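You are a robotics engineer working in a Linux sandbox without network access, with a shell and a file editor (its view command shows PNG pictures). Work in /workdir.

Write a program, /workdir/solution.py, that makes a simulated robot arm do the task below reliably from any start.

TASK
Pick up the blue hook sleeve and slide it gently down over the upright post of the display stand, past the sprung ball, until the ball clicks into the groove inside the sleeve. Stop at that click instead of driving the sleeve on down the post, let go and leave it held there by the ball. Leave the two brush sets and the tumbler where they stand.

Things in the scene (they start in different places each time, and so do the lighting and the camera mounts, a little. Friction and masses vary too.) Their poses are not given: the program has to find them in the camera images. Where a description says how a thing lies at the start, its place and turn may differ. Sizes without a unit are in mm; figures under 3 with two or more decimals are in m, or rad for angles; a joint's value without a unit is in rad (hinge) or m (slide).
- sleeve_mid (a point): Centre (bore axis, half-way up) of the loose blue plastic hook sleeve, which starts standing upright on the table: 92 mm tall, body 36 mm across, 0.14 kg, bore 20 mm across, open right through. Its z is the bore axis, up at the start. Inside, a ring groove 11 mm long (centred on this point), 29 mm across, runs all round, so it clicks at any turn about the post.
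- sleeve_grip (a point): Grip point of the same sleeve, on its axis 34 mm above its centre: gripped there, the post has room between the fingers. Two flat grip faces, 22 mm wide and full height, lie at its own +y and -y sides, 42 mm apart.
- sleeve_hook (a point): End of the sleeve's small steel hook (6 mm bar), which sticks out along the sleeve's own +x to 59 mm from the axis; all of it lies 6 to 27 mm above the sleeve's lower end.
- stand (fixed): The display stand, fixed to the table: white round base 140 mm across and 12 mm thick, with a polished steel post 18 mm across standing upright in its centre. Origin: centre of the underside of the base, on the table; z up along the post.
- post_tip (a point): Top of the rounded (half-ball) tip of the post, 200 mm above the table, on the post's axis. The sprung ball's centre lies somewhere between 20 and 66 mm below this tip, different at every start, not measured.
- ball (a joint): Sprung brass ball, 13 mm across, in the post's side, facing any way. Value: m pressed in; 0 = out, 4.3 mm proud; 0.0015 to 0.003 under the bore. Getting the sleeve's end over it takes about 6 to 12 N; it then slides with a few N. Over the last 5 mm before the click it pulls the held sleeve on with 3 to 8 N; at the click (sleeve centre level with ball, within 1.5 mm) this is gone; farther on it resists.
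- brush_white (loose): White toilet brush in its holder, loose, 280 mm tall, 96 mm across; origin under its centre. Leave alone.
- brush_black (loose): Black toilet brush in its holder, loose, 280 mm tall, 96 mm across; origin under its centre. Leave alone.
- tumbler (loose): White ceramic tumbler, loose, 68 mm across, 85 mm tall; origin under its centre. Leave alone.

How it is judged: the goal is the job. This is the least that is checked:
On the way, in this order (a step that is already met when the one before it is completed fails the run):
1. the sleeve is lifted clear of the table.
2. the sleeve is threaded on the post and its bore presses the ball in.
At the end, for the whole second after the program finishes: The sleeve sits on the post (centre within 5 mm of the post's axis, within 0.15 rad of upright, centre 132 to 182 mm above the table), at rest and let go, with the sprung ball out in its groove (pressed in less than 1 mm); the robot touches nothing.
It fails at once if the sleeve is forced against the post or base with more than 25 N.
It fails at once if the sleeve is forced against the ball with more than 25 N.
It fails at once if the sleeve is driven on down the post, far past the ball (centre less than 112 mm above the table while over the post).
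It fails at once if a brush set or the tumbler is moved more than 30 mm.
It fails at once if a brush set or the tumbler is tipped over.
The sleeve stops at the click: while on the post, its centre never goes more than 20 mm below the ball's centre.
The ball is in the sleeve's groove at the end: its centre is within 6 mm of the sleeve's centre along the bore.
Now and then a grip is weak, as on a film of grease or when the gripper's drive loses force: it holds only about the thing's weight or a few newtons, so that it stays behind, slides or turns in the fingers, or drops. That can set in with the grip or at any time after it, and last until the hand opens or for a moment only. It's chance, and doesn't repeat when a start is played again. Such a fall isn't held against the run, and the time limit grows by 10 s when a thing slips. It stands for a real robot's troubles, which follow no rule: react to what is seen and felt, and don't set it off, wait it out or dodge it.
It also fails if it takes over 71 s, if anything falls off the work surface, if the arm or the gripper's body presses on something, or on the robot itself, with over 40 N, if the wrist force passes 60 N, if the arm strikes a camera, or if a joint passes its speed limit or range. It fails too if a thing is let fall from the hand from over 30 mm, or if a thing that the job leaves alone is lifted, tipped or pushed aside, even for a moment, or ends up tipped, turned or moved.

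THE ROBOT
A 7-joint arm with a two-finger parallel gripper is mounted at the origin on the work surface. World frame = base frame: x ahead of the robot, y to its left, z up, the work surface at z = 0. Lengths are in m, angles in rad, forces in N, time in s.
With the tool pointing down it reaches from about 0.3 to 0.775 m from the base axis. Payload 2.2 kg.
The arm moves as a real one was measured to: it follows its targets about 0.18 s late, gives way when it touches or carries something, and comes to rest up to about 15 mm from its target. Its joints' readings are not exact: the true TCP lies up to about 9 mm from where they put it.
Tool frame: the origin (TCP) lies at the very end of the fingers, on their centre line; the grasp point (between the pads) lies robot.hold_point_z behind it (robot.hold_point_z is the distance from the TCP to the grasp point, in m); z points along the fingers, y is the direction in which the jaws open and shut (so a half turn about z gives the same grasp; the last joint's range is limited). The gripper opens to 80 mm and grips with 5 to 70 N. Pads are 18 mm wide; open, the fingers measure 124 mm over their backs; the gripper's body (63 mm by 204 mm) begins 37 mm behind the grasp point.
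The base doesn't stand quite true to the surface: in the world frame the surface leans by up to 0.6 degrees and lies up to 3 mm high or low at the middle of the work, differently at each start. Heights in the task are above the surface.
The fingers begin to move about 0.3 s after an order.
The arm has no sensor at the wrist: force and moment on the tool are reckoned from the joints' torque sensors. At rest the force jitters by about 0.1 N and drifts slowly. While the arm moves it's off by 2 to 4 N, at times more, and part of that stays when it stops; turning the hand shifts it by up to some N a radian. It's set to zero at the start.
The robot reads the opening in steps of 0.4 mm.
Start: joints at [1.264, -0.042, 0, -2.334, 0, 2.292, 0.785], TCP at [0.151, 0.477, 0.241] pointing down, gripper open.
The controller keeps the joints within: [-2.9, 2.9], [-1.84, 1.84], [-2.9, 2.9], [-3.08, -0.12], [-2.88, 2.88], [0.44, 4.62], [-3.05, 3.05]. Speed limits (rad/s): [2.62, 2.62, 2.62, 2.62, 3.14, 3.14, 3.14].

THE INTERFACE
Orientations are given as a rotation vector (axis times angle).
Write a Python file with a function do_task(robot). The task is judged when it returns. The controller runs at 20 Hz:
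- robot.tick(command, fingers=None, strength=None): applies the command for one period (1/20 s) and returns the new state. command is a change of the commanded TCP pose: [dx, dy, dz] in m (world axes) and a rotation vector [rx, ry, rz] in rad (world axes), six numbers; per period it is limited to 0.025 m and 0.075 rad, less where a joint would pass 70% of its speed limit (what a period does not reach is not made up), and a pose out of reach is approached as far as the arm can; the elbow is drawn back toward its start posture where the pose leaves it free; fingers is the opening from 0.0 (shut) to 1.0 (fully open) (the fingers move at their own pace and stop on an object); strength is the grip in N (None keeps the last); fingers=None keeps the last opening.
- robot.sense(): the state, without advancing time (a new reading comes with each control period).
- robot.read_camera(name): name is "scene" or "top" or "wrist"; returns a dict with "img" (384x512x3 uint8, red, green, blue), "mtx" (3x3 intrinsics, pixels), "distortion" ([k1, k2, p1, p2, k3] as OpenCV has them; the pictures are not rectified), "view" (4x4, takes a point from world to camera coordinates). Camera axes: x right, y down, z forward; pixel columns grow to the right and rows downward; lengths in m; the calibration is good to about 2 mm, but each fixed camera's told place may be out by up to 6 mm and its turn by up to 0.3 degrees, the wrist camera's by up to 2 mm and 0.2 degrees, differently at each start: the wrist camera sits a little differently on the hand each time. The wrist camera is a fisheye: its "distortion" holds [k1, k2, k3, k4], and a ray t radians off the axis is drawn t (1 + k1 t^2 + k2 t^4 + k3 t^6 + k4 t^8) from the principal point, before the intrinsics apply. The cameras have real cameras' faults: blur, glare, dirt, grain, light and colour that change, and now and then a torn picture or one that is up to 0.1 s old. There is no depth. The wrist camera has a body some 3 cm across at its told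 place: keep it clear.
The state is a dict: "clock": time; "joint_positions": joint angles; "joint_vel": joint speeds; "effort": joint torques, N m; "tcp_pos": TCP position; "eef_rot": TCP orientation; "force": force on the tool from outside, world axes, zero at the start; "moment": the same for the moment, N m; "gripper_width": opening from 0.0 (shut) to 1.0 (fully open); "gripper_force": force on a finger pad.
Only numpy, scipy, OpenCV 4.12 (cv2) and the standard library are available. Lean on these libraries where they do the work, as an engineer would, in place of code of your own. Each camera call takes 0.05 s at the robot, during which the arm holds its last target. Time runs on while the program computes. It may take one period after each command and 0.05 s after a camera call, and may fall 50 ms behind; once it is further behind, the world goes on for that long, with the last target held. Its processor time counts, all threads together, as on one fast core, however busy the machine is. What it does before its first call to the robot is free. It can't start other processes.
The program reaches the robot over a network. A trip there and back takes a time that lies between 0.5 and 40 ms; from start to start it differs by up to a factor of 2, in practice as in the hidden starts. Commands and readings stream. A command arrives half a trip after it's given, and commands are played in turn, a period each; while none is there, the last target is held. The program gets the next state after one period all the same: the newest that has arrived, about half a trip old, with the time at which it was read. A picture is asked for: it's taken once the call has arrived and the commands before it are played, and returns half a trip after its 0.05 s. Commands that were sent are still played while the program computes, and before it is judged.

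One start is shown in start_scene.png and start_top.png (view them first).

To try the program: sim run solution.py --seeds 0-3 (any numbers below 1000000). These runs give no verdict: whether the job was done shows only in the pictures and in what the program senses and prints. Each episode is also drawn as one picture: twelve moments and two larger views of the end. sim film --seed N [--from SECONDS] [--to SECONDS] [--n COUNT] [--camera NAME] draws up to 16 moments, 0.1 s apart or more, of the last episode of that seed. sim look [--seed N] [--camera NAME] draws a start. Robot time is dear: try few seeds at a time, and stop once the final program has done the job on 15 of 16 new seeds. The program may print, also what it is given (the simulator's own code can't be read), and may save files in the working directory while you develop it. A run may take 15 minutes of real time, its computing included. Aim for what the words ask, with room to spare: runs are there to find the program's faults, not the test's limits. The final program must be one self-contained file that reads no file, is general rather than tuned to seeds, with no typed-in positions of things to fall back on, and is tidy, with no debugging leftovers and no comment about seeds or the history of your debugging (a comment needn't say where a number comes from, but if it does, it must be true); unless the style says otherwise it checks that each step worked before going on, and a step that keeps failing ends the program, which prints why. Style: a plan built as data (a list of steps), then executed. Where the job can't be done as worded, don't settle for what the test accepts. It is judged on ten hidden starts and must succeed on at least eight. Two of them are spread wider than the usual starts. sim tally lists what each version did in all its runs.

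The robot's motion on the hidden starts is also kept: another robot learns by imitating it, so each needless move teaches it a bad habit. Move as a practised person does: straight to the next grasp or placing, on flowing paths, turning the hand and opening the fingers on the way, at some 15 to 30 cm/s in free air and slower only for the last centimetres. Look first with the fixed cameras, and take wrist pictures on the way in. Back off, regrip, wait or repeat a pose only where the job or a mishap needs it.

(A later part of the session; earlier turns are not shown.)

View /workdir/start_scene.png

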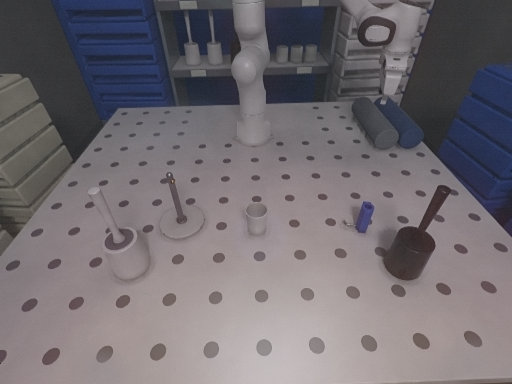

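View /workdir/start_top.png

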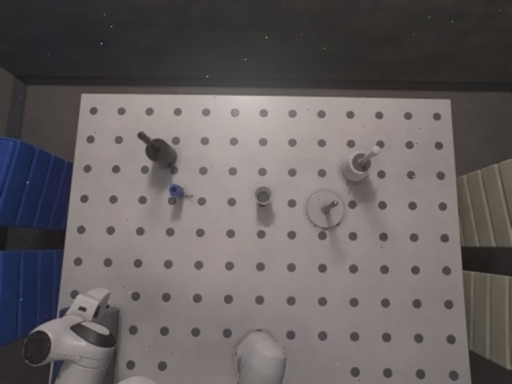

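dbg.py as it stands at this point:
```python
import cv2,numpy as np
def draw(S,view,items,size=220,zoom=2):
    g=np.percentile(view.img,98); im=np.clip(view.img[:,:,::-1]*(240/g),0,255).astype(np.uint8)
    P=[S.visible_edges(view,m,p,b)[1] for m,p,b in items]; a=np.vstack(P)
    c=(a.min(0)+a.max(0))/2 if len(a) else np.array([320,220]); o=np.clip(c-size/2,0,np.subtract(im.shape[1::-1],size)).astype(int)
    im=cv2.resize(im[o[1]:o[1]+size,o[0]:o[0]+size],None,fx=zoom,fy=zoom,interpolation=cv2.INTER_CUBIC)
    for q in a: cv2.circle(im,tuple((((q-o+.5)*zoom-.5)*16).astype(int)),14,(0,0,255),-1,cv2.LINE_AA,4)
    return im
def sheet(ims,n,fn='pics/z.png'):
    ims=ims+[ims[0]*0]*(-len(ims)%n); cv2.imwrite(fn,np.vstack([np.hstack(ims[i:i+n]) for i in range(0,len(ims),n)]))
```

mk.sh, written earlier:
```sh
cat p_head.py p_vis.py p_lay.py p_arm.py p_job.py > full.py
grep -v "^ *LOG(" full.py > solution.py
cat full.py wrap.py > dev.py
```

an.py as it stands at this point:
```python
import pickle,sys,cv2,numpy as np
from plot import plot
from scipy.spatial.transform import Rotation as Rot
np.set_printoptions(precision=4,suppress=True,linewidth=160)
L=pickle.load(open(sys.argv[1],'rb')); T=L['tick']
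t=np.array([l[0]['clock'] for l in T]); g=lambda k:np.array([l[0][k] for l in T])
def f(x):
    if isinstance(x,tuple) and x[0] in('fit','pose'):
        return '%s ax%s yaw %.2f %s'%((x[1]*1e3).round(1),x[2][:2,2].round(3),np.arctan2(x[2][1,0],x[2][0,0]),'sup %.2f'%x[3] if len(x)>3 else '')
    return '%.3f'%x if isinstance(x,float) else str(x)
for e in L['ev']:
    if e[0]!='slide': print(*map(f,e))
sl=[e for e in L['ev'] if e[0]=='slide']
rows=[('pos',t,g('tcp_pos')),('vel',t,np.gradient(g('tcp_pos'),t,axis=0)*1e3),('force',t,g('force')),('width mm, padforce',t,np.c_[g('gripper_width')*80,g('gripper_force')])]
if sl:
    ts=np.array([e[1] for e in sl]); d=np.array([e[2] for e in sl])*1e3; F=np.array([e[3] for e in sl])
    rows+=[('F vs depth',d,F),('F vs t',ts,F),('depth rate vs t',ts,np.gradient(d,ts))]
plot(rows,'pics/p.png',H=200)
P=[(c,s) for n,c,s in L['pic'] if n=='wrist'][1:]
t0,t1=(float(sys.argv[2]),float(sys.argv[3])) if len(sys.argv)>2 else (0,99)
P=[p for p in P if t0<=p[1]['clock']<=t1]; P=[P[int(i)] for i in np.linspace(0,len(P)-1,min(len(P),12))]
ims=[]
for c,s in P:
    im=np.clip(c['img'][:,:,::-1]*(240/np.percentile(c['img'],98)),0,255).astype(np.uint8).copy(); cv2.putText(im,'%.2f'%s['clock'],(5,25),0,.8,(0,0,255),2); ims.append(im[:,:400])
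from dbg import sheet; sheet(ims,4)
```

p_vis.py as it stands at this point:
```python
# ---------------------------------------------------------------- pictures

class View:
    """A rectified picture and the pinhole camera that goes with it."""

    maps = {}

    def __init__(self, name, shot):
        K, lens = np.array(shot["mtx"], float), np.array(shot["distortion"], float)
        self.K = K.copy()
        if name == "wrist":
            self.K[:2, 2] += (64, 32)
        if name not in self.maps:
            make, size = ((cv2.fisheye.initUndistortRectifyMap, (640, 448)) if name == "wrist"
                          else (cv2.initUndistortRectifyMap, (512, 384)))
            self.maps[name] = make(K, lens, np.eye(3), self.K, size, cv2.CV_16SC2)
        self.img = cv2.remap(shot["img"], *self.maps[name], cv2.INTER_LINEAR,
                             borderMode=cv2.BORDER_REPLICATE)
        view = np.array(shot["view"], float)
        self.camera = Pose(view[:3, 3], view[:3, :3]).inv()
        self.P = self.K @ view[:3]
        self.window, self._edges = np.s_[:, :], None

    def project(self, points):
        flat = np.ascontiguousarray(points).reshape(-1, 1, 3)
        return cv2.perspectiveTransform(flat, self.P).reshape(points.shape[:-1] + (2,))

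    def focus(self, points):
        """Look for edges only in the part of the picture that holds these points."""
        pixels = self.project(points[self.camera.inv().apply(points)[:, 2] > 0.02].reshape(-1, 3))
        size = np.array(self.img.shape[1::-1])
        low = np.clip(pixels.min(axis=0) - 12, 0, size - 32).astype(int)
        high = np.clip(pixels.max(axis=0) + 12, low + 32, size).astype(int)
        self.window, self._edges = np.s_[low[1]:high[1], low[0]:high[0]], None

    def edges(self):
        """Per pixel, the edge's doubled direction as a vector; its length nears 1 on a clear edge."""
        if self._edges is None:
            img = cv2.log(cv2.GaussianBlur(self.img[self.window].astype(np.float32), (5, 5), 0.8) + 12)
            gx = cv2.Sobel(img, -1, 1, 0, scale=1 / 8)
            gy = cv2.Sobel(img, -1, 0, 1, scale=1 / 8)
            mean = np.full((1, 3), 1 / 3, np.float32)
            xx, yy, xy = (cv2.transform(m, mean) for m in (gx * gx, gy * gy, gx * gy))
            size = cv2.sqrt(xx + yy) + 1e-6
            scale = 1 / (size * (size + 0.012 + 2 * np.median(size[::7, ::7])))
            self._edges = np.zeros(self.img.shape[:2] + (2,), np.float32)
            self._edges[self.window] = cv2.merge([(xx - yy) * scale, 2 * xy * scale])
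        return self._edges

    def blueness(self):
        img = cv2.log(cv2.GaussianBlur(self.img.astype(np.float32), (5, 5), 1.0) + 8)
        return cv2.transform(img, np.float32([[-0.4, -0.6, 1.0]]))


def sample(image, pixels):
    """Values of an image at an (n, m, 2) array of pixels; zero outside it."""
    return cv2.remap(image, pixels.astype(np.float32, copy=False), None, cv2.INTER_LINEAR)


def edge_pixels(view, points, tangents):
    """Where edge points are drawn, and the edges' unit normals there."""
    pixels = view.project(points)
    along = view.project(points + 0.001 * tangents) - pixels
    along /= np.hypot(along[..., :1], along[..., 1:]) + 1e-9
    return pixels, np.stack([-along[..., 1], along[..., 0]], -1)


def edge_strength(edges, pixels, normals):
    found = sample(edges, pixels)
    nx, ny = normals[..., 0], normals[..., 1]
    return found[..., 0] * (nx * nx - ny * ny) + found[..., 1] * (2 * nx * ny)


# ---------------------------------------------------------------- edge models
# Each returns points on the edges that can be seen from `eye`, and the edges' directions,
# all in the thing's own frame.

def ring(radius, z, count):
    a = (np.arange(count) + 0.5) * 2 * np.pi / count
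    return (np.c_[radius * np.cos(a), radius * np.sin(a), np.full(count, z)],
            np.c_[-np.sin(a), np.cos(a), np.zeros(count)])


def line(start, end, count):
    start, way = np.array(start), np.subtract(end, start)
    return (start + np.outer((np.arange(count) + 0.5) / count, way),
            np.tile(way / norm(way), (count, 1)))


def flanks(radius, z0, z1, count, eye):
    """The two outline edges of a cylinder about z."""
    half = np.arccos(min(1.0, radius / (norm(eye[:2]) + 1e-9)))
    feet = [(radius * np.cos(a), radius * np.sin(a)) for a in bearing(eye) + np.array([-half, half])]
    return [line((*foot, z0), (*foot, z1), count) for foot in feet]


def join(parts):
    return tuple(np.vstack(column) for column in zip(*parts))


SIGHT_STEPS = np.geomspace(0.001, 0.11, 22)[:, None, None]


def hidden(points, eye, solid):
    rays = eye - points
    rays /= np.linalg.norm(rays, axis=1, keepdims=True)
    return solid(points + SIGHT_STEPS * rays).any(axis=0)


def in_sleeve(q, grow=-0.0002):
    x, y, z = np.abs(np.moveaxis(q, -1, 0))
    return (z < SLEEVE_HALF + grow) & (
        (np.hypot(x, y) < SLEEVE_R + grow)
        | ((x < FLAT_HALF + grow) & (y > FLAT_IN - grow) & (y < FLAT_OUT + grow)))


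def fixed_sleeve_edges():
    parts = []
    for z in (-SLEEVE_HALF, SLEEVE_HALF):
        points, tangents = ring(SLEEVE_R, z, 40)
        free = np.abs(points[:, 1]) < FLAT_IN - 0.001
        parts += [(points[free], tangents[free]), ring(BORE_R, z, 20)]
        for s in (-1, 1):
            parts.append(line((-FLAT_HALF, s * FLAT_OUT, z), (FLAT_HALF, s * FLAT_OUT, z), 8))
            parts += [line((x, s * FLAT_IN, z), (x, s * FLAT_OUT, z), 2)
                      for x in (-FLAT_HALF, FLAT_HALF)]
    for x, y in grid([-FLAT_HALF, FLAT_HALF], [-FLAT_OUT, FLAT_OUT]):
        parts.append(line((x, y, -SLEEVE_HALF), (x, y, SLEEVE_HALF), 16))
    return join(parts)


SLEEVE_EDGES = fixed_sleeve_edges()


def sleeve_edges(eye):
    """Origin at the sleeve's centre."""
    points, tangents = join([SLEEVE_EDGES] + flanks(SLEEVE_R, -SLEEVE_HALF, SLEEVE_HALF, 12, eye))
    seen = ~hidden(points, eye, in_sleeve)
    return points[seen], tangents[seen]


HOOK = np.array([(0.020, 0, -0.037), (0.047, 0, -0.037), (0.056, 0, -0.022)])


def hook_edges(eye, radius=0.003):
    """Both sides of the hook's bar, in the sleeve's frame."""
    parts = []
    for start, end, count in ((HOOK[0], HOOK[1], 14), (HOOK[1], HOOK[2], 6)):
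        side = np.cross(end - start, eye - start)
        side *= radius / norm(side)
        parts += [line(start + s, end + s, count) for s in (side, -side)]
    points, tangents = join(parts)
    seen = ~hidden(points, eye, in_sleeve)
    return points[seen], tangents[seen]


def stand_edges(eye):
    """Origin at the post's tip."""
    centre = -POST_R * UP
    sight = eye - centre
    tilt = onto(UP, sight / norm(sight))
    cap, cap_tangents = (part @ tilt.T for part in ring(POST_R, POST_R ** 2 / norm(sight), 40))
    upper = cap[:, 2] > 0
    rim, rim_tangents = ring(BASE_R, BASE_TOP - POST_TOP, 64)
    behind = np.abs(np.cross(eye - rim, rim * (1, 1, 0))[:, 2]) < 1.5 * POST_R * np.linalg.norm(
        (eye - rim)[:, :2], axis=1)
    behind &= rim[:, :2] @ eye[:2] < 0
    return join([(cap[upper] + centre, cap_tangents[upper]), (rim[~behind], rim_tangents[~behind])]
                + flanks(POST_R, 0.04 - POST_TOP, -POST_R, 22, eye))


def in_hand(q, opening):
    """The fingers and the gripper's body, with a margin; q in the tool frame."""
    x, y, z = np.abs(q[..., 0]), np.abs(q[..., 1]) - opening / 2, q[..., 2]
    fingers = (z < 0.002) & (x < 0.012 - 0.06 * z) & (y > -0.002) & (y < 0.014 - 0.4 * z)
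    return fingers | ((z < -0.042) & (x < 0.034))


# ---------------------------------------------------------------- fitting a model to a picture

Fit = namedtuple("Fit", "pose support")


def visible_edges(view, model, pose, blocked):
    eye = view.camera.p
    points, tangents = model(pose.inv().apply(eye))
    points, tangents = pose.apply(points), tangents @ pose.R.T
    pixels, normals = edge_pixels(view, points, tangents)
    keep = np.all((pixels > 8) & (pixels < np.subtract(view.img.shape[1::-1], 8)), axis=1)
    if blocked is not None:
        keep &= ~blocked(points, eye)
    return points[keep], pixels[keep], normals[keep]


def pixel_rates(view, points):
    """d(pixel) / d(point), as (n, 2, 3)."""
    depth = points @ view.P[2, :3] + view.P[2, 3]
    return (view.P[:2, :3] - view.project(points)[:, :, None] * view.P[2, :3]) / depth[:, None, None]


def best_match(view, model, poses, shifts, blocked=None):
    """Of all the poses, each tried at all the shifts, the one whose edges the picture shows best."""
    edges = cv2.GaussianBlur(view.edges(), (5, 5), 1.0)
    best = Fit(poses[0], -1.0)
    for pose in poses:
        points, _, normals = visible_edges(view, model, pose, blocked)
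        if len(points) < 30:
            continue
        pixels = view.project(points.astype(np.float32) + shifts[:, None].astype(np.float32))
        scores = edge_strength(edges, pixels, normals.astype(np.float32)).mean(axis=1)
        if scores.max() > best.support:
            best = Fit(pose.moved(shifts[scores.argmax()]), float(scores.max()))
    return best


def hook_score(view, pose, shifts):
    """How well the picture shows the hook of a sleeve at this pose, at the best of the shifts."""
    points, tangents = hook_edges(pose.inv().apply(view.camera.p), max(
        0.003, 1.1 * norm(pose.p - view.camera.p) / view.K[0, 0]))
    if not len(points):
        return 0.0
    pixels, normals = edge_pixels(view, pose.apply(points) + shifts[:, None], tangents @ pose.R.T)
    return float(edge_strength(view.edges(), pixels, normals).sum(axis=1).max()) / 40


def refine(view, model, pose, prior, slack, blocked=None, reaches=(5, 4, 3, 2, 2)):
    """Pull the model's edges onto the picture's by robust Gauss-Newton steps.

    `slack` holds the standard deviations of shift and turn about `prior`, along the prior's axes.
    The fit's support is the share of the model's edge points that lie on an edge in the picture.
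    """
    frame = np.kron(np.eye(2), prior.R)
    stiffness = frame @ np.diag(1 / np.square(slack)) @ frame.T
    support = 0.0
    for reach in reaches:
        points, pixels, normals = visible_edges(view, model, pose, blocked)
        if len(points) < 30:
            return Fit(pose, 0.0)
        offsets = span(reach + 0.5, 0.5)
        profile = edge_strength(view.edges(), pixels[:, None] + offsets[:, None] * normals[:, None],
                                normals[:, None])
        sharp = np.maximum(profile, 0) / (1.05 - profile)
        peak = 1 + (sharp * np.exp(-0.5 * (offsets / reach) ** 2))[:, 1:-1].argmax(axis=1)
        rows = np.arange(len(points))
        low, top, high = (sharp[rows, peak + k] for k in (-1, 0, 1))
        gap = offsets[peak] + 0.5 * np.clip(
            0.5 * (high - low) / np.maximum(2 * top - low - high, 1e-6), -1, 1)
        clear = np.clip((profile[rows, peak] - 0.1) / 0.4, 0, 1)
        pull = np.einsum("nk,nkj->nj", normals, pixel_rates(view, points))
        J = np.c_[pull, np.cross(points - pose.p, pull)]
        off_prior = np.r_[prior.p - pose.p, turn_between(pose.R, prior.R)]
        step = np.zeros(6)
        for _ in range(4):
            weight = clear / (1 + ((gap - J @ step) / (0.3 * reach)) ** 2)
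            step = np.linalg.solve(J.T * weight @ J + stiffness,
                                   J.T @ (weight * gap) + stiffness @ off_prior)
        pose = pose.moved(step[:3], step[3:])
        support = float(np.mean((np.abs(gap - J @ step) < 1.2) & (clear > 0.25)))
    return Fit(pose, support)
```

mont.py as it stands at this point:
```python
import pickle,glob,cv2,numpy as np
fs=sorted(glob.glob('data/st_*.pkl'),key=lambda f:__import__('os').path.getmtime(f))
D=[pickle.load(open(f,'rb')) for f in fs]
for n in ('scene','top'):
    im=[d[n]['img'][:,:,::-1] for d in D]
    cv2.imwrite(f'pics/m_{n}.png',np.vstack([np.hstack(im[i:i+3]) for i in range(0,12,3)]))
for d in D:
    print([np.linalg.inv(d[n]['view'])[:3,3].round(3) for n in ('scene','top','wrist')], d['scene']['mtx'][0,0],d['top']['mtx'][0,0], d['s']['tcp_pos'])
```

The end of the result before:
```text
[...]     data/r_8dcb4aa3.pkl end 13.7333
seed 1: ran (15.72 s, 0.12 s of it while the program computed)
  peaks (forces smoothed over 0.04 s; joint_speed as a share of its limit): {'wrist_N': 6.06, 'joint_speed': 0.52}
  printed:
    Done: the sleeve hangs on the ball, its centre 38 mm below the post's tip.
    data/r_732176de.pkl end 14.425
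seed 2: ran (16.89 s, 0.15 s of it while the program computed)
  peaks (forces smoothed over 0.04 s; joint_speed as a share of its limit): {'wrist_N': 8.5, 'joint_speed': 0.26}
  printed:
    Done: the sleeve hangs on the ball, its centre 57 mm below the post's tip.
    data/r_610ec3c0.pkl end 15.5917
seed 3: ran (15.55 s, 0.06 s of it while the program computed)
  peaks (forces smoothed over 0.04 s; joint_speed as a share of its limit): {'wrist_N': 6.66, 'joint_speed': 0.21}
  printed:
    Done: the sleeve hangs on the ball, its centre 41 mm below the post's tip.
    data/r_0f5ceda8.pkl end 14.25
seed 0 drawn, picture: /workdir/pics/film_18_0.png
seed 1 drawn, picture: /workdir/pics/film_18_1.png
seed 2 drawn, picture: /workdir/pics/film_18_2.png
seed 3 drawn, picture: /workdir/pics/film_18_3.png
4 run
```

```bash
cd /workdir; python3 an.py data/r_8dcb4aa3.pkl 5 99
```

View /workdir/pics/p.png

View /workdir/pics/z.png

```text
survey 0.000 [620. -74.  46.] ax[0. 0.] yaw 2.79  [[0.704, 0.346, 0.048, 0.12], [0.704, 0.346, 0.014, 0.28], [0.726, -0.394, 0.048, 0.12], [0.726, -0.394, 0.014, 0.28], [0.558, 0.016, 0.034, 0.085], [0.46, 0.204, 0.012, 0.2], [0.46, 0.204, 0.07, 0.012]]
sleeve 3.108 [622.7 -86.5  42.7] ax[0.001 0.006] yaw 2.85 sup 0.76
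sleeve 3.417 [620.9 -84.   46. ] ax[-0.006  0.013] yaw 2.84 sup 0.77
sleeve 3.733 [620.  -81.6  49. ] ax[-0.005  0.012] yaw 2.84 sup 0.80
sleeve 4.042 [619.7 -80.3  50.9] ax[-0.009  0.011] yaw 2.83 sup 0.70
grasp 5.208 0.041 [ 4.2  0.  23.7] ax[0.011 0.012] yaw -0.00 
held 5.658 [ 2.9  1.3 25.8] ax[-0.008  0.015] yaw -0.08 sup 0.71
held 6.367 [ 1.3  1.7 29.8] ax[-0.005  0.029] yaw -0.12 sup 0.76
held 7.075 [ 1.3  1.6 29.8] ax[-0.004  0.03 ] yaw -0.12 sup 0.71
held 7.383 [ 2.9  1.6 23.8] ax[-0.008  0.029] yaw -0.12 sup 0.68
post 7.383 [473.1 197.4 202.7] ax[-0.015  0.011] yaw 0.00 sup 0.76 -0.108
held 7.692 [ 2.2  1.6 28.2] ax[0.005 0.032] yaw -0.13 sup 0.64
post 7.692 [474.9 196.4 200.5] ax[-0.011  0.012] yaw 0.00 sup 0.98 -0.101
held 8.000 [ 2.3  1.7 26.6] ax[0.001 0.036] yaw -0.13 sup 0.60
post 8.000 [475.1 196.8 199.8] ax[-0.01   0.011] yaw 0.00 sup 0.95 -0.084
held 8.308 [ 2.2  1.6 28.3] ax[0.002 0.033] yaw -0.13 sup 0.58
post 8.308 [474.4 197.9 201.1] ax[-0.009  0.01 ] yaw 0.00 sup 0.97 -0.051
held 8.617 [ 2.2  1.6 28.5] ax[0.002 0.032] yaw -0.13 sup 0.57
post 8.617 [474.  198.8 202. ] ax[-0.008  0.01 ] yaw 0.00 sup 0.95 -0.027
held 9.075 [ 2.1  1.6 28.5] ax[0.001 0.03 ] yaw -0.12 sup 0.63
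post 9.075 [473.7 199.3 202.3] ax[-0.007  0.009] yaw -0.00 sup 0.95 -0.010
held 9.533 [ 1.4  1.6 29.7] ax[-0.005  0.03 ] yaw -0.12 sup 0.71
held 9.992 [ 1.4  1.6 29.6] ax[-0.005  0.029] yaw -0.12 sup 0.72
held 10.458 [ 1.5  1.6 29.6] ax[-0.005  0.029] yaw -0.12 sup 0.72
held 10.917 [ 1.5  1.6 29.6] ax[-0.003  0.03 ] yaw -0.12 sup 0.71
held 11.383 [ 1.5  1.6 29.5] ax[-0.004  0.029] yaw -0.12 sup 0.71
held 11.842 [ 1.5  1.6 29.5] ax[-0.004  0.029] yaw -0.12 sup 0.73
held 12.308 [ 1.9  1.6 27.7] ax[-0.018  0.03 ] yaw -0.12 sup 0.75
click 12.308 0.064 None 3.417
sleeve 13.667 [473.5 199.8 187.8] ax[0.016 0.013] yaw 2.86 sup 0.84
```

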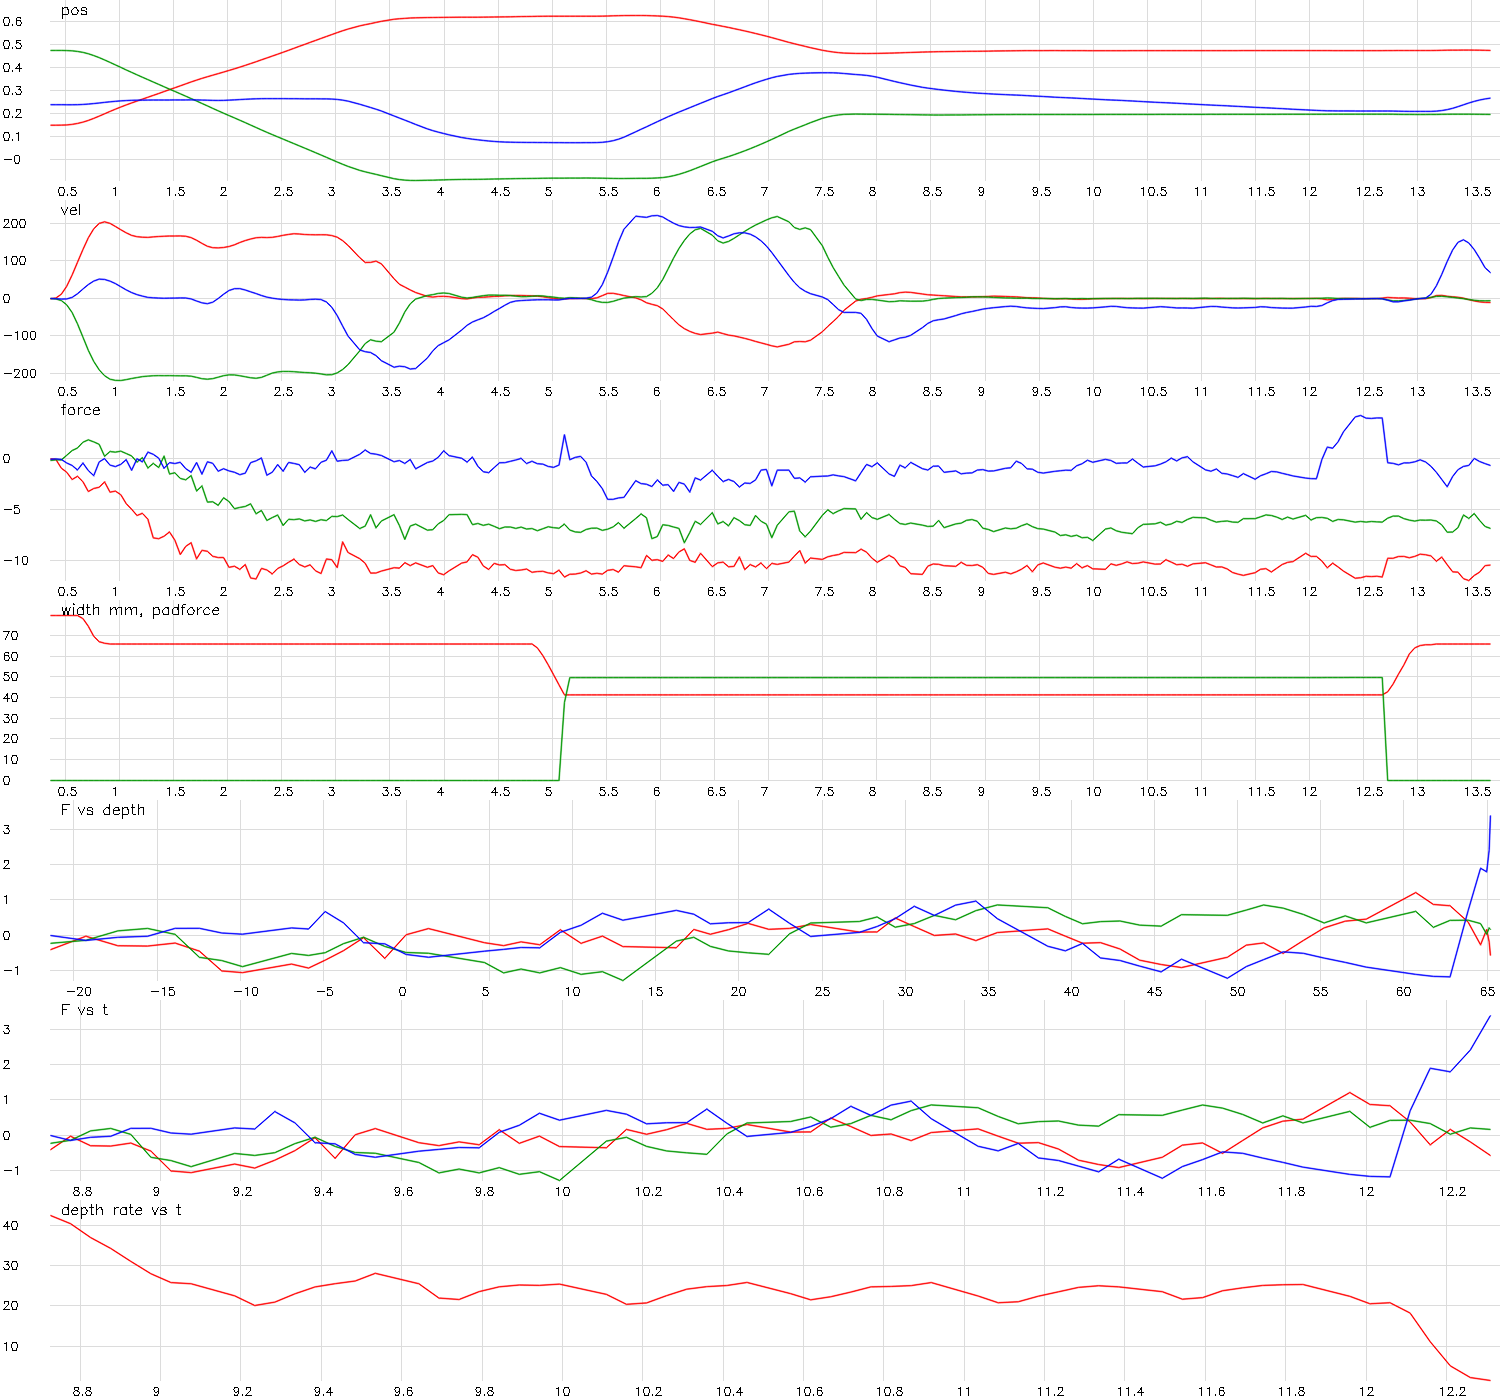

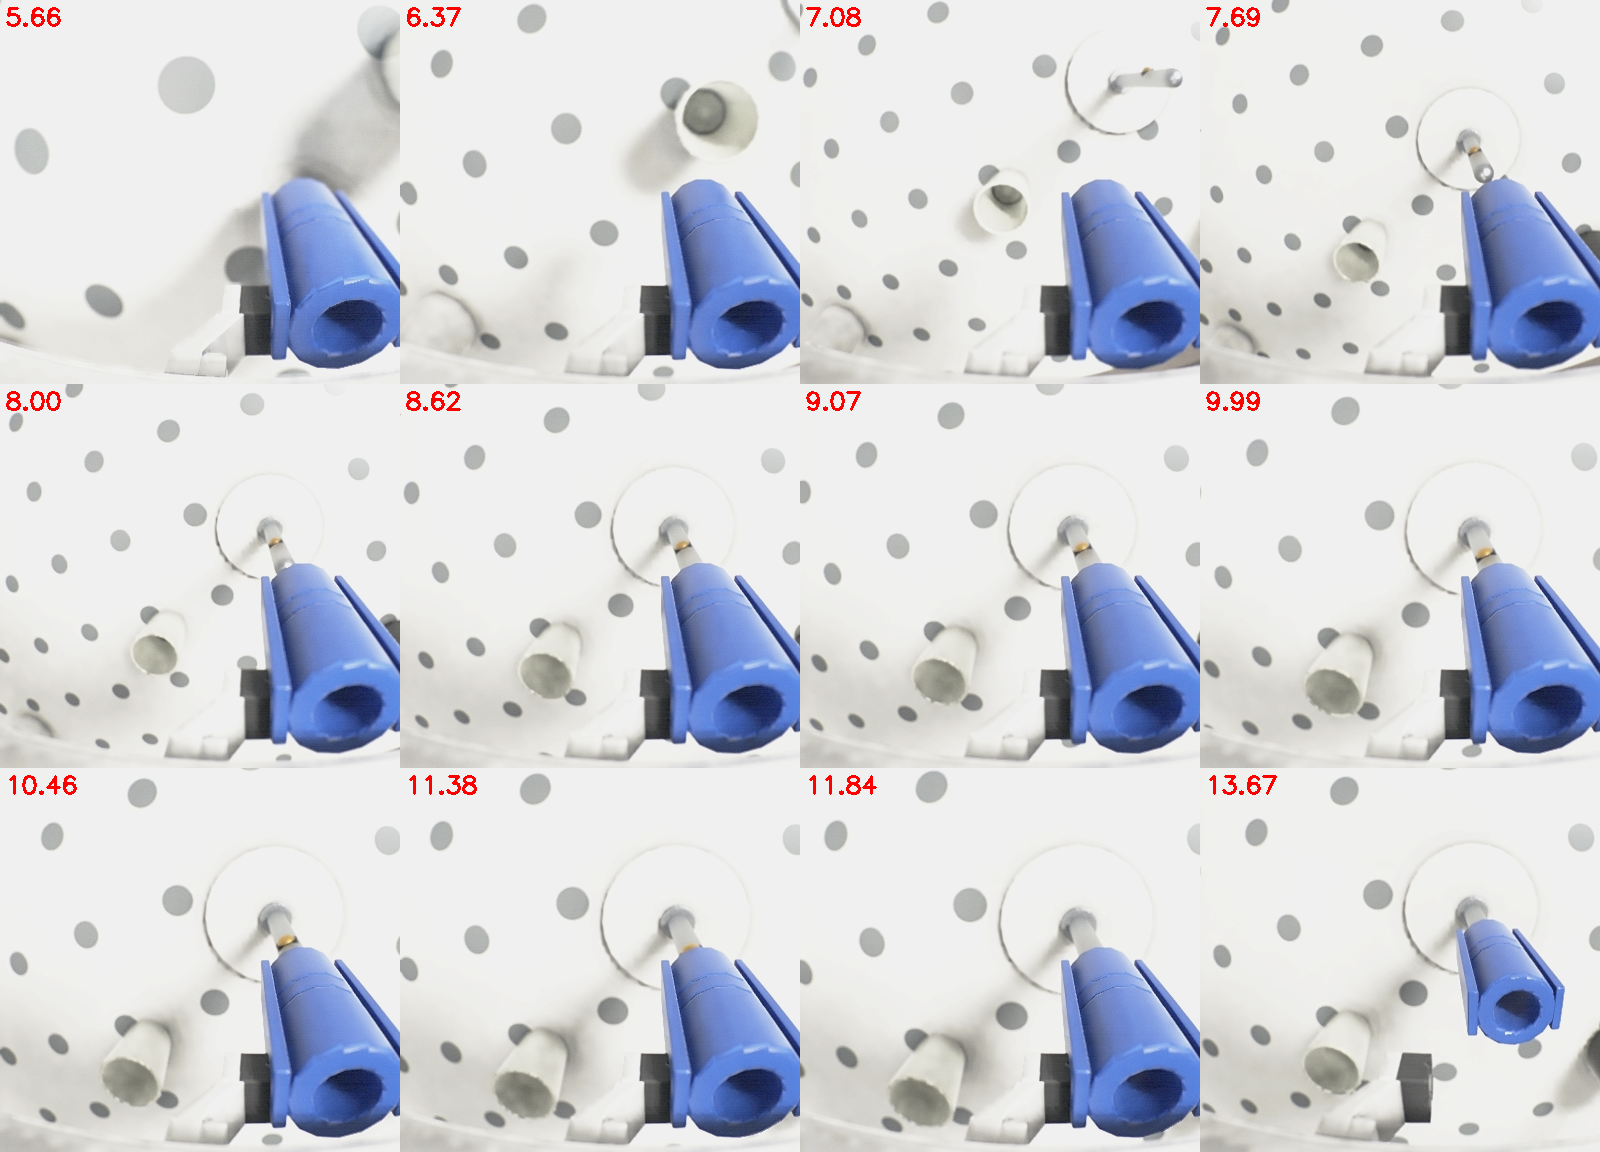

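```bash
cd /workdir; cat > ov.py <<'E'
import sys,pickle,numpy as np,cv2
import full as S
from full import *
from dbg import *
ims=[]
for a in sys.argv[1:]:
    f,t=a.split('@'); L=pickle.load(open('data/r_%s.pkl'%f,'rb')); t=float(t)
    W=[(c,s) for n,c,s in L['pic'] if n=='wrist']; s0=W[0][1]
    mount=Pose(s0['tcp_pos'],turn(s0['eef_rot'])).inv()@View('wrist',W[0][0]).camera
    e=min([e for e in L['ev'] if e[0] in('held','sleeve','found','regrip')],key=lambda e:abs(e[1]-t)); c,s=min(W,key=lambda w:abs(w[1]['clock']-e[1]))
    v=View('wrist',c); tool=v.camera@mount.inv(); P=Pose(e[2][1],e[2][2]); P=tool@P if e[0]=='held' else P; loc=tool.inv()
    bl=lambda p,eye:hidden(loc.apply(p),loc.apply(eye),lambda q:in_hand(q,s['gripper_width']*.08))
    ims.append(draw(S,v,[(sleeve_edges,P,bl)],260,3))
sheet(ims,2)
E
python3 ov.py 8dcb4aa3@8.3 8dcb4aa3@11.8 732176de@9 610ec3c0@10; for f in 732176de 610ec3c0 0f5ceda8; do sed -i 's/^from dbg import sheet; sheet(ims,4)/from dbg import sheet; sheet(ims,4,"pics\/w.png")/' an.py; python3 an.py data/r_$f.pkl | grep -v survey; echo; done
```

View /workdir/pics/z.png

```text
sleeve 1.525 [468.7 331.4  41.7] ax[-0.012  0.002] yaw -2.96 sup 0.87
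sleeve 1.833 [467.8 333.   43.3] ax[-0.013  0.005] yaw -2.96 sup 0.89
sleeve 2.133 [466.5 334.1  45.5] ax[-0.015  0.008] yaw -2.96 sup 0.80
sleeve 2.442 [465.4 335.7  47.4] ax[-0.015  0.006] yaw -2.95 sup 0.87
sleeve 2.742 [464.7 337.1  42.5] ax[-0.017  0.009] yaw -2.94 sup 0.78
grasp 3.942 0.041 [ 1.5  0.  26.1] ax[0.014 0.017] yaw 0.00 
held 4.342 [ 2.3 -1.5 20.4] ax[0.022 0.002] yaw 0.04 sup 0.71
held 5.050 [ 2.5 -1.8 18.4] ax[ 0.012 -0.007] yaw -0.01 sup 0.82
held 5.750 [ 2.6 -1.9 18.5] ax[ 0.017 -0.009] yaw -0.00 sup 0.80
held 6.458 [ 2.5 -1.8 18.8] ax[ 0.015 -0.008] yaw -0.01 sup 0.81
held 6.808 [ 2.5 -1.8 18.8] ax[ 0.015 -0.008] yaw -0.01 sup 0.82
post 6.808 [ 422.5 -172.6  195.6] ax[0.008 0.017] yaw -0.00 sup 0.89 -0.098
held 7.117 [ 2.6 -1.9 18.8] ax[ 0.016 -0.009] yaw -0.01 sup 0.78
post 7.117 [ 423.3 -171.3  196. ] ax[0.012 0.021] yaw -0.00 sup 0.86 -0.099
held 7.467 [ 2.3 -1.6 19.7] ax[ 0.017 -0.008] yaw -0.01 sup 0.75
post 7.467 [ 423.5 -170.   195.3] ax[0.013 0.023] yaw -0.00 sup 0.87 -0.080
held 7.775 [ 1.8 -1.2 20.4] ax[0.009 0.001] yaw -0.01 sup 0.74
post 7.775 [ 423.9 -168.6  196.3] ax[0.013 0.023] yaw -0.00 sup 0.88 -0.044
held 8.275 [ 1.9 -1.3 21.7] ax[ 0.018 -0.002] yaw -0.01 sup 0.77
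post 8.275 [ 423.8 -166.6  196.7] ax[0.013 0.023] yaw -0.00 sup 0.93 -0.014
held 8.775 [ 1.9 -1.3 20.2] ax[0.008 0.002] yaw -0.01 sup 0.75
held 9.233 [ 1.9 -1.3 19.7] ax[0.008 0.001] yaw -0.02 sup 0.75
held 9.733 [ 1.9 -1.3 20. ] ax[0.007 0.002] yaw -0.01 sup 0.81
held 10.192 [ 2.3 -1.4 19.9] ax[ 0.007 -0.   ] yaw -0.00 sup 0.78
held 10.342 [ 2.3 -1.4 20. ] ax[0.006 0.   ] yaw -0.00 sup 0.76
ball 10.342 0.032
held 10.800 [ 2.3 -1.5 20. ] ax[ 0.009 -0.002] yaw -0.00 sup 0.78
held 11.300 [ 2.5 -1.6 20.5] ax[ 0.019 -0.008] yaw -0.01 sup 0.80
held 11.800 [ 2.  -1.3 20.1] ax[0.01  0.002] yaw -0.00 sup 0.79
held 12.258 [ 1.8 -1.2 20.3] ax[0.011 0.003] yaw -0.01 sup 0.79
held 12.758 [ 1.2 -0.8 21.9] ax[0.001 0.006] yaw -0.04 sup 0.80
held 13.017 [ 1.2 -0.8 22.1] ax[0.    0.007] yaw -0.05 sup 0.77
click 13.017 0.084 0.032 5.423
sleeve 14.367 [ 420.3 -167.4  159.1] ax[-0.001  0.027] yaw 2.82 sup 0.90

sleeve 2.817 [482.6 -92.7  39.2] ax[-0.013  0.007] yaw 0.62 sup 0.76
sleeve 3.125 [481.4 -89.9  40.6] ax[-0.005  0.01 ] yaw 0.63 sup 0.85
sleeve 3.433 [481.5 -87.1  43.2] ax[-0.008  0.008] yaw 0.62 sup 0.84
sleeve 3.750 [481.4 -85.9  44.7] ax[-0.007  0.009] yaw 0.61 sup 0.83
grasp 5.008 0.041 [-2.4  0.  24.2] ax[ 0.007 -0.017] yaw 0.00 
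held 5.458 [-2.7  0.9 24.7] ax[ 0.013 -0.013] yaw -0.04 sup 0.88
held 6.175 [-2.5  1.  23.9] ax[ 0.005 -0.006] yaw -0.05 sup 0.90
held 6.883 [-2.6  1.1 25.3] ax[ 0.014 -0.007] yaw -0.05 sup 0.92
held 7.192 [-2.4  1.  23.9] ax[ 0.007 -0.006] yaw -0.04 sup 0.90
post 7.192 [593.6 177.6 196.6] ax[-0.02   0.007] yaw 0.00 sup 0.93 -0.100
held 7.508 [-2.7  1.2 24.8] ax[ 0.004 -0.005] yaw -0.05 sup 0.89
post 7.508 [592.3 176.7 195.8] ax[-0.024  0.005] yaw 0.00 sup 0.87 -0.097
held 7.817 [-2.6  1.1 25.1] ax[ 0.008 -0.007] yaw -0.05 sup 0.92
post 7.817 [592.  177.5 195.5] ax[-0.025  0.005] yaw 0.00 sup 0.93 -0.084
held 8.133 [-2.6  1.1 23.8] ax[ 0.004 -0.006] yaw -0.05 sup 0.90
post 8.133 [591.6 178.8 196.2] ax[-0.024  0.005] yaw 0.00 sup 0.93 -0.050
held 8.442 [-2.7  1.1 25.1] ax[ 0.008 -0.006] yaw -0.05 sup 0.87
post 8.442 [591.4 179.5 196.7] ax[-0.024  0.004] yaw 0.00 sup 0.94 -0.028
held 8.900 [-2.6  1.1 25.1] ax[ 0.009 -0.007] yaw -0.05 sup 0.92
post 8.900 [591.1 180.2 196.3] ax[-0.024  0.004] yaw 0.00 sup 0.98 -0.010
held 9.358 [-2.6  1.1 25. ] ax[ 0.008 -0.007] yaw -0.05 sup 0.90
held 9.817 [-2.7  1.1 24.8] ax[ 0.006 -0.007] yaw -0.05 sup 0.91
held 10.283 [-2.7  1.1 25. ] ax[ 0.009 -0.007] yaw -0.05 sup 0.90
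held 10.742 [-2.8  1.2 25.3] ax[ 0.008 -0.006] yaw -0.05 sup 0.87
held 11.200 [-2.8  1.2 25.2] ax[ 0.007 -0.006] yaw -0.05 sup 0.89
held 11.558 [-2.9  1.2 25. ] ax[ 0.011 -0.006] yaw -0.05 sup 0.90
ball 11.558 0.050
held 12.017 [-3.1  1.2 25.3] ax[ 0.016 -0.006] yaw -0.05 sup 0.90
held 12.483 [-3.1  1.2 24.8] ax[ 0.011 -0.004] yaw -0.05 sup 0.91
held 12.942 [-3.1  1.2 24.8] ax[ 0.011 -0.004] yaw -0.06 sup 0.92
held 13.400 [-3.1  1.2 24.7] ax[ 0.01  -0.005] yaw -0.05 sup 0.91
held 13.858 [-3.   1.2 25.1] ax[ 0.013 -0.006] yaw -0.05 sup 0.90
held 14.167 [-3.   1.2 25.2] ax[ 0.009 -0.006] yaw -0.05 sup 0.92
click 14.167 0.102 0.050 3.621
sleeve 15.533 [590.7 180.9 139.3] ax[-0.018  0.013] yaw 0.63 sup 0.80

sleeve 2.325 [571.9 110.1  41.4] ax[-0.023  0.004] yaw 3.12 sup 0.77
sleeve 2.633 [570.8 112.5  43.6] ax[-0.024  0.01 ] yaw 3.13 sup 0.83
sleeve 2.942 [570.1 114.4  44.9] ax[-0.014  0.007] yaw 3.13 sup 0.78
sleeve 3.258 [569.2 115.4  45.6] ax[-0.016  0.007] yaw 3.14 sup 0.84
grasp 4.417 0.041 [-0.9  0.  24.9] ax[-0.016 -0.018] yaw 3.14 
held 4.817 [-2.3  1.4 26.8] ax[-0.017 -0.022] yaw 3.11 sup 0.91
held 5.525 [-1.8  1.1 25.7] ax[-0.017 -0.025] yaw 3.12 sup 0.94
held 6.242 [-1.9  1.2 26.1] ax[-0.021 -0.022] yaw 3.11 sup 0.94
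held 6.550 [-1.8  1.2 26.1] ax[-0.022 -0.022] yaw 3.11 sup 0.97
post 6.550 [518.4 -97.  192. ] ax[-0.023  0.015] yaw 0.00 sup 0.86 -0.102
held 6.867 [-1.9  1.2 25.4] ax[-0.025 -0.019] yaw 3.11 sup 0.92
post 6.867 [518.4 -96.4 191. ] ax[-0.024  0.018] yaw 0.00 sup 0.93 -0.104
held 7.175 [-1.7  1.1 25. ] ax[-0.025 -0.02 ] yaw 3.11 sup 0.94
post 7.175 [519.  -95.1 191.5] ax[-0.024  0.018] yaw 0.00 sup 0.91 -0.082
held 7.483 [-1.7  1.1 25.4] ax[-0.019 -0.02 ] yaw 3.11 sup 0.91
post 7.483 [519.4 -94.1 192.7] ax[-0.024  0.016] yaw 0.00 sup 0.92 -0.049
held 7.800 [-1.7  1.1 24.7] ax[-0.023 -0.02 ] yaw 3.11 sup 0.90
post 7.800 [519.5 -93.7 193.4] ax[-0.024  0.015] yaw 0.00 sup 0.89 -0.033
held 8.258 [-1.6  1.1 25. ] ax[-0.02 -0.02] yaw 3.11 sup 0.94
post 8.258 [519.6 -92.9 194.2] ax[-0.024  0.014] yaw 0.00 sup 0.89 -0.010
held 8.717 [-1.7  1.1 25.4] ax[-0.018 -0.021] yaw 3.11 sup 0.92
held 9.175 [-1.7  1.1 25.2] ax[-0.018 -0.022] yaw 3.11 sup 0.91
held 9.633 [-1.6  1.1 25. ] ax[-0.016 -0.023] yaw 3.11 sup 0.90
held 10.100 [-1.6  1.1 25.9] ax[-0.015 -0.022] yaw 3.11 sup 0.91
held 10.308 [-1.7  1.1 25.9] ax[-0.012 -0.022] yaw 3.11 sup 0.89
ball 10.308 0.036
held 10.767 [-1.7  1.1 25.7] ax[-0.011 -0.022] yaw 3.11 sup 0.86
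held 11.233 [-1.8  1.1 25.8] ax[-0.007 -0.022] yaw 3.11 sup 0.88
held 11.692 [-2.   1.2 25.5] ax[-0.009 -0.02 ] yaw 3.11 sup 0.86
held 12.158 [-2.1  1.2 25.7] ax[-0.011 -0.02 ] yaw 3.11 sup 0.86
held 12.617 [-2.1  1.2 25.9] ax[-0.01  -0.022] yaw 3.11 sup 0.86
held 12.825 [-2.   1.2 25.9] ax[-0.009 -0.021] yaw 3.11 sup 0.86
click 12.825 0.087 0.036 2.938
sleeve 14.192 [521.4 -91.6 153. ] ax[-0.015  0.016] yaw 3.14 sup 0.90
```

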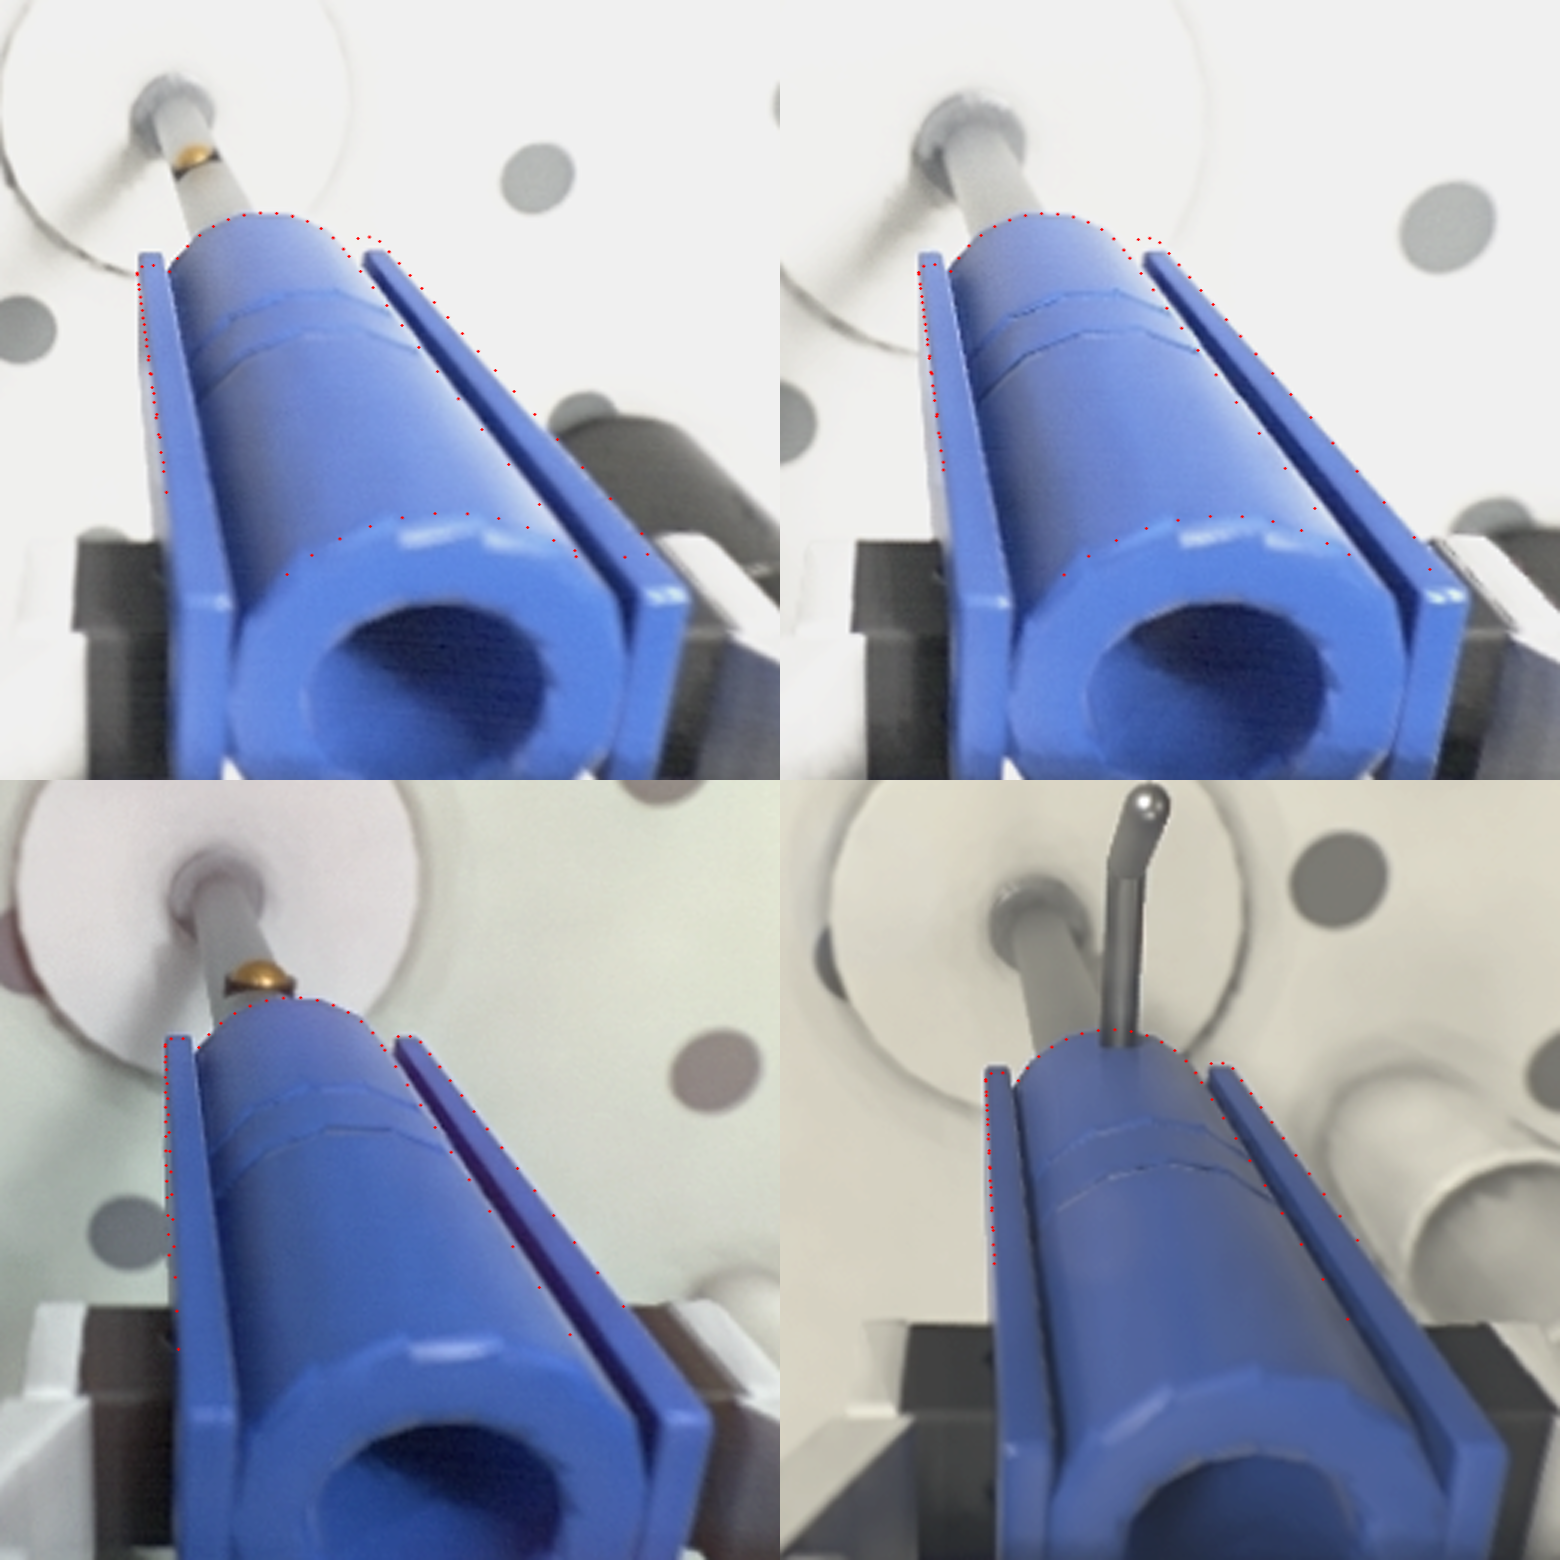

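```bash
cd /workdir; python3 - <<'E'
s=open('p_vis.py').read()
s=s.replace("((z < -0.042) & (x < 0.034))","((z < -0.044) & (x < 0.017))")
s=s.replace("grid([-FLAT_HALF, FLAT_HALF], [-FLAT_OUT, FLAT_OUT]):\n        parts.append(line((x, y, -SLEEVE_HALF), (x, y, SLEEVE_HALF), 16))","grid([-FLAT_HALF, FLAT_HALF], [-FLAT_OUT, -FLAT_IN, FLAT_IN, FLAT_OUT]):\n        parts.append(line((x, y, -SLEEVE_HALF), (x, y, SLEEVE_HALF), 12))")
s=s.replace("SLEEVE_HALF, SLEEVE_HALF, 12, eye))","SLEEVE_HALF, SLEEVE_HALF, 8, eye))")
open('p_vis.py','w').write(s)
E
sh mk.sh; cat > ev.py <<'E'
import pickle,numpy as np,cv2,glob
import full as S
from full import *
cv2.setNumThreads(1); np.set_printoptions(precision=3,suppress=True,linewidth=150)
def load(f,kinds=('held',)):
    L=pickle.load(open(f,'rb')); W=[(c,s) for n,c,s in L['pic'] if n=='wrist']; s0=W[0][1]
    mount=Pose(s0['tcp_pos'],turn(s0['eef_rot'])).inv()@View('wrist',W[0][0]).camera; out=[]
    for e in L['ev']:
        if e[0] in kinds:
            c,s=min(W,key=lambda w:abs(w[1]['clock']-e[1])); v=View('wrist',c); tool=v.camera@mount.inv(); loc=tool.inv()
            bl=lambda p,eye,loc=loc,o=s['gripper_width']*.08:hidden(loc.apply(p),loc.apply(eye),lambda q:in_hand(q,o))
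            out.append((e[1],v,tool,bl,Pose(e[2][1],e[2][2])))
    return out
if __name__=='__main__':
    D=[]
    for f in ('8dcb4aa3','732176de','610ec3c0','0f5ceda8'):
        for t,v,tool,bl,h in load('data/r_%s.pkl'%f)[1::3]:
            g=tool@Pose(h.p,turn(UP*np.pi*round(heading(h.R)/np.pi))@np.diag([1.,-1,-1]))
            st=best_match(v,sleeve_edges,[g],grid(span(.003,.001),span(.002,.001),span(.008,.001))@g.R.T,bl).pose
            ft=refine(v,sleeve_edges,st,st,[.005]*3+[.02,.04,.02],bl); h=tool.inv()@ft.pose
            print(f,round(t,1),h.p*1e3,h.axis[:2],round(heading(h.R),3),round(ft.support,2)); D.append((v,ft.pose,bl))
    def sc():
        S.SLEEVE_EDGES=S.fixed_sleeve_edges(); o=[]
        for v,p,bl in D[::2]:
            f=refine(v,sleeve_edges,p,p,[.005]*3+[.02,.04,.02],bl); _,px,n=visible_edges(v,sleeve_edges,f.pose,bl); o.append(edge_strength(v.edges(),px[None],n[None]).mean())
        return np.mean(o)
    for k in ('FLAT_IN','SLEEVE_R','BORE_R','FLAT_HALF','FLAT_OUT'):
        v0=getattr(S,k); r=[]
        for d in (-.0006,-.0003,0,.0003,.0006,.001): setattr(S,k,v0+d); r.append(sc())
        setattr(S,k,v0); print(k,np.array(r))
    import os
    for f in sorted(glob.glob('data/st_*.pkl'),key=os.path.getmtime):
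        d=pickle.load(open(f,'rb')); print(f[8:16],round(np.degrees(heading(find_standing([View(n,d[n]) for n in ('scene','top')]).R))),end='; ')
    for f in ('8dcb4aa3','732176de','610ec3c0','0f5ceda8'): print(f,np.degrees(heading(pickle.load(open('data/r_%s.pkl'%f,'rb'))['ev'][0][2][2])))
E
python3 ev.py
```

```text
8dcb4aa3 6.4 [ 3.383  0.666 24.959] [0.008 0.026] -0.007 0.75
8dcb4aa3 7.7 [ 4.125  0.46  23.616] [0.018 0.026] 0.001 0.77
8dcb4aa3 8.6 [ 3.996  0.433 24.021] [0.013 0.026] 0.001 0.77
8dcb4aa3 10.0 [ 4.262  0.347 23.358] [0.017 0.025] 0.002 0.76
8dcb4aa3 11.4 [ 4.123  0.382 23.406] [0.017 0.023] 0.005 0.79
732176de 5.0 [ 1.848 -1.001 20.228] [0.009 0.008] 0.006 0.76
732176de 6.8 [ 2.113 -1.13  19.965] [0.014 0.006] 0.018 0.75
732176de 7.8 [ 1.738 -0.971 20.875] [0.008 0.006] 0.012 0.66
732176de 9.2 [ 2.155 -1.047 19.867] [0.015 0.005] 0.011 0.77
732176de 10.3 [ 2.372 -1.091 19.666] [0.007 0.006] 0.016 0.79
732176de 11.8 [ 2.015 -1.037 20.317] [0.011 0.007] 0.008 0.8
732176de 13.0 [ 1.828 -0.944 20.86 ] [0.007 0.006] 0.001 0.74
610ec3c0 6.2 [-2.395  0.823 23.719] [ 0.004 -0.008] -0.017 0.81
610ec3c0 7.5 [-2.636  0.947 24.321] [-0.001 -0.007] -0.019 0.79
610ec3c0 8.4 [-2.578  0.974 24.117] [ 0.001 -0.006] -0.016 0.82
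610ec3c0 9.8 [-2.602  0.976 24.057] [ 0.001 -0.007] -0.018 0.83
610ec3c0 11.2 [-2.466  0.887 23.703] [ 0.002 -0.006] -0.013 0.83
610ec3c0 12.5 [-2.627  0.825 23.608] [ 0.01  -0.007] -0.009 0.78
610ec3c0 13.9 [-2.764  0.956 24.017] [ 0.008 -0.006] -0.017 0.81
0f5ceda8 5.5 [-1.942  1.377 25.492] [-0.024 -0.016] 3.124 0.79
0f5ceda8 6.9 [-1.865  1.279 25.484] [-0.026 -0.017] 3.123 0.78
0f5ceda8 7.8 [-1.68   1.236 25.189] [-0.021 -0.016] 3.122 0.78
0f5ceda8 9.2 [-1.845  1.307 25.357] [-0.023 -0.015] 3.122 0.78
0f5ceda8 10.3 [-1.747  1.247 25.038] [-0.019 -0.015] 3.121 0.79
0f5ceda8 11.7 [-1.894  1.235 24.939] [-0.014 -0.015] 3.123 0.86
0f5ceda8 12.8 [-1.758  1.163 24.602] [-0.012 -0.017] 3.12 0.85
FLAT_IN [0.695 0.718 0.73  0.727 0.722 0.689]
SLEEVE_R [0.699 0.723 0.73  0.715 0.687 0.675]
BORE_R [0.72  0.729 0.73  0.72  0.711 0.704]
FLAT_HALF [0.705 0.719 0.73  0.722 0.706 0.686]
FLAT_OUT [0.702 0.72  0.73  0.723 0.712 0.675]
732176de 160; 8dcb4aa3 160; 610ec3c0 40; 0f5ceda8 180; d51c450b -20; 96c241e0 -80; 2760a3a1 -80; 4c4f4e89 -70; 59f50d63 30; f3b27871 140; 5e858f2a 70; 40c066b6 -40; 8dcb4aa3 160.0
732176de 160.0
610ec3c0 40.0
0f5ceda8 180.0
```

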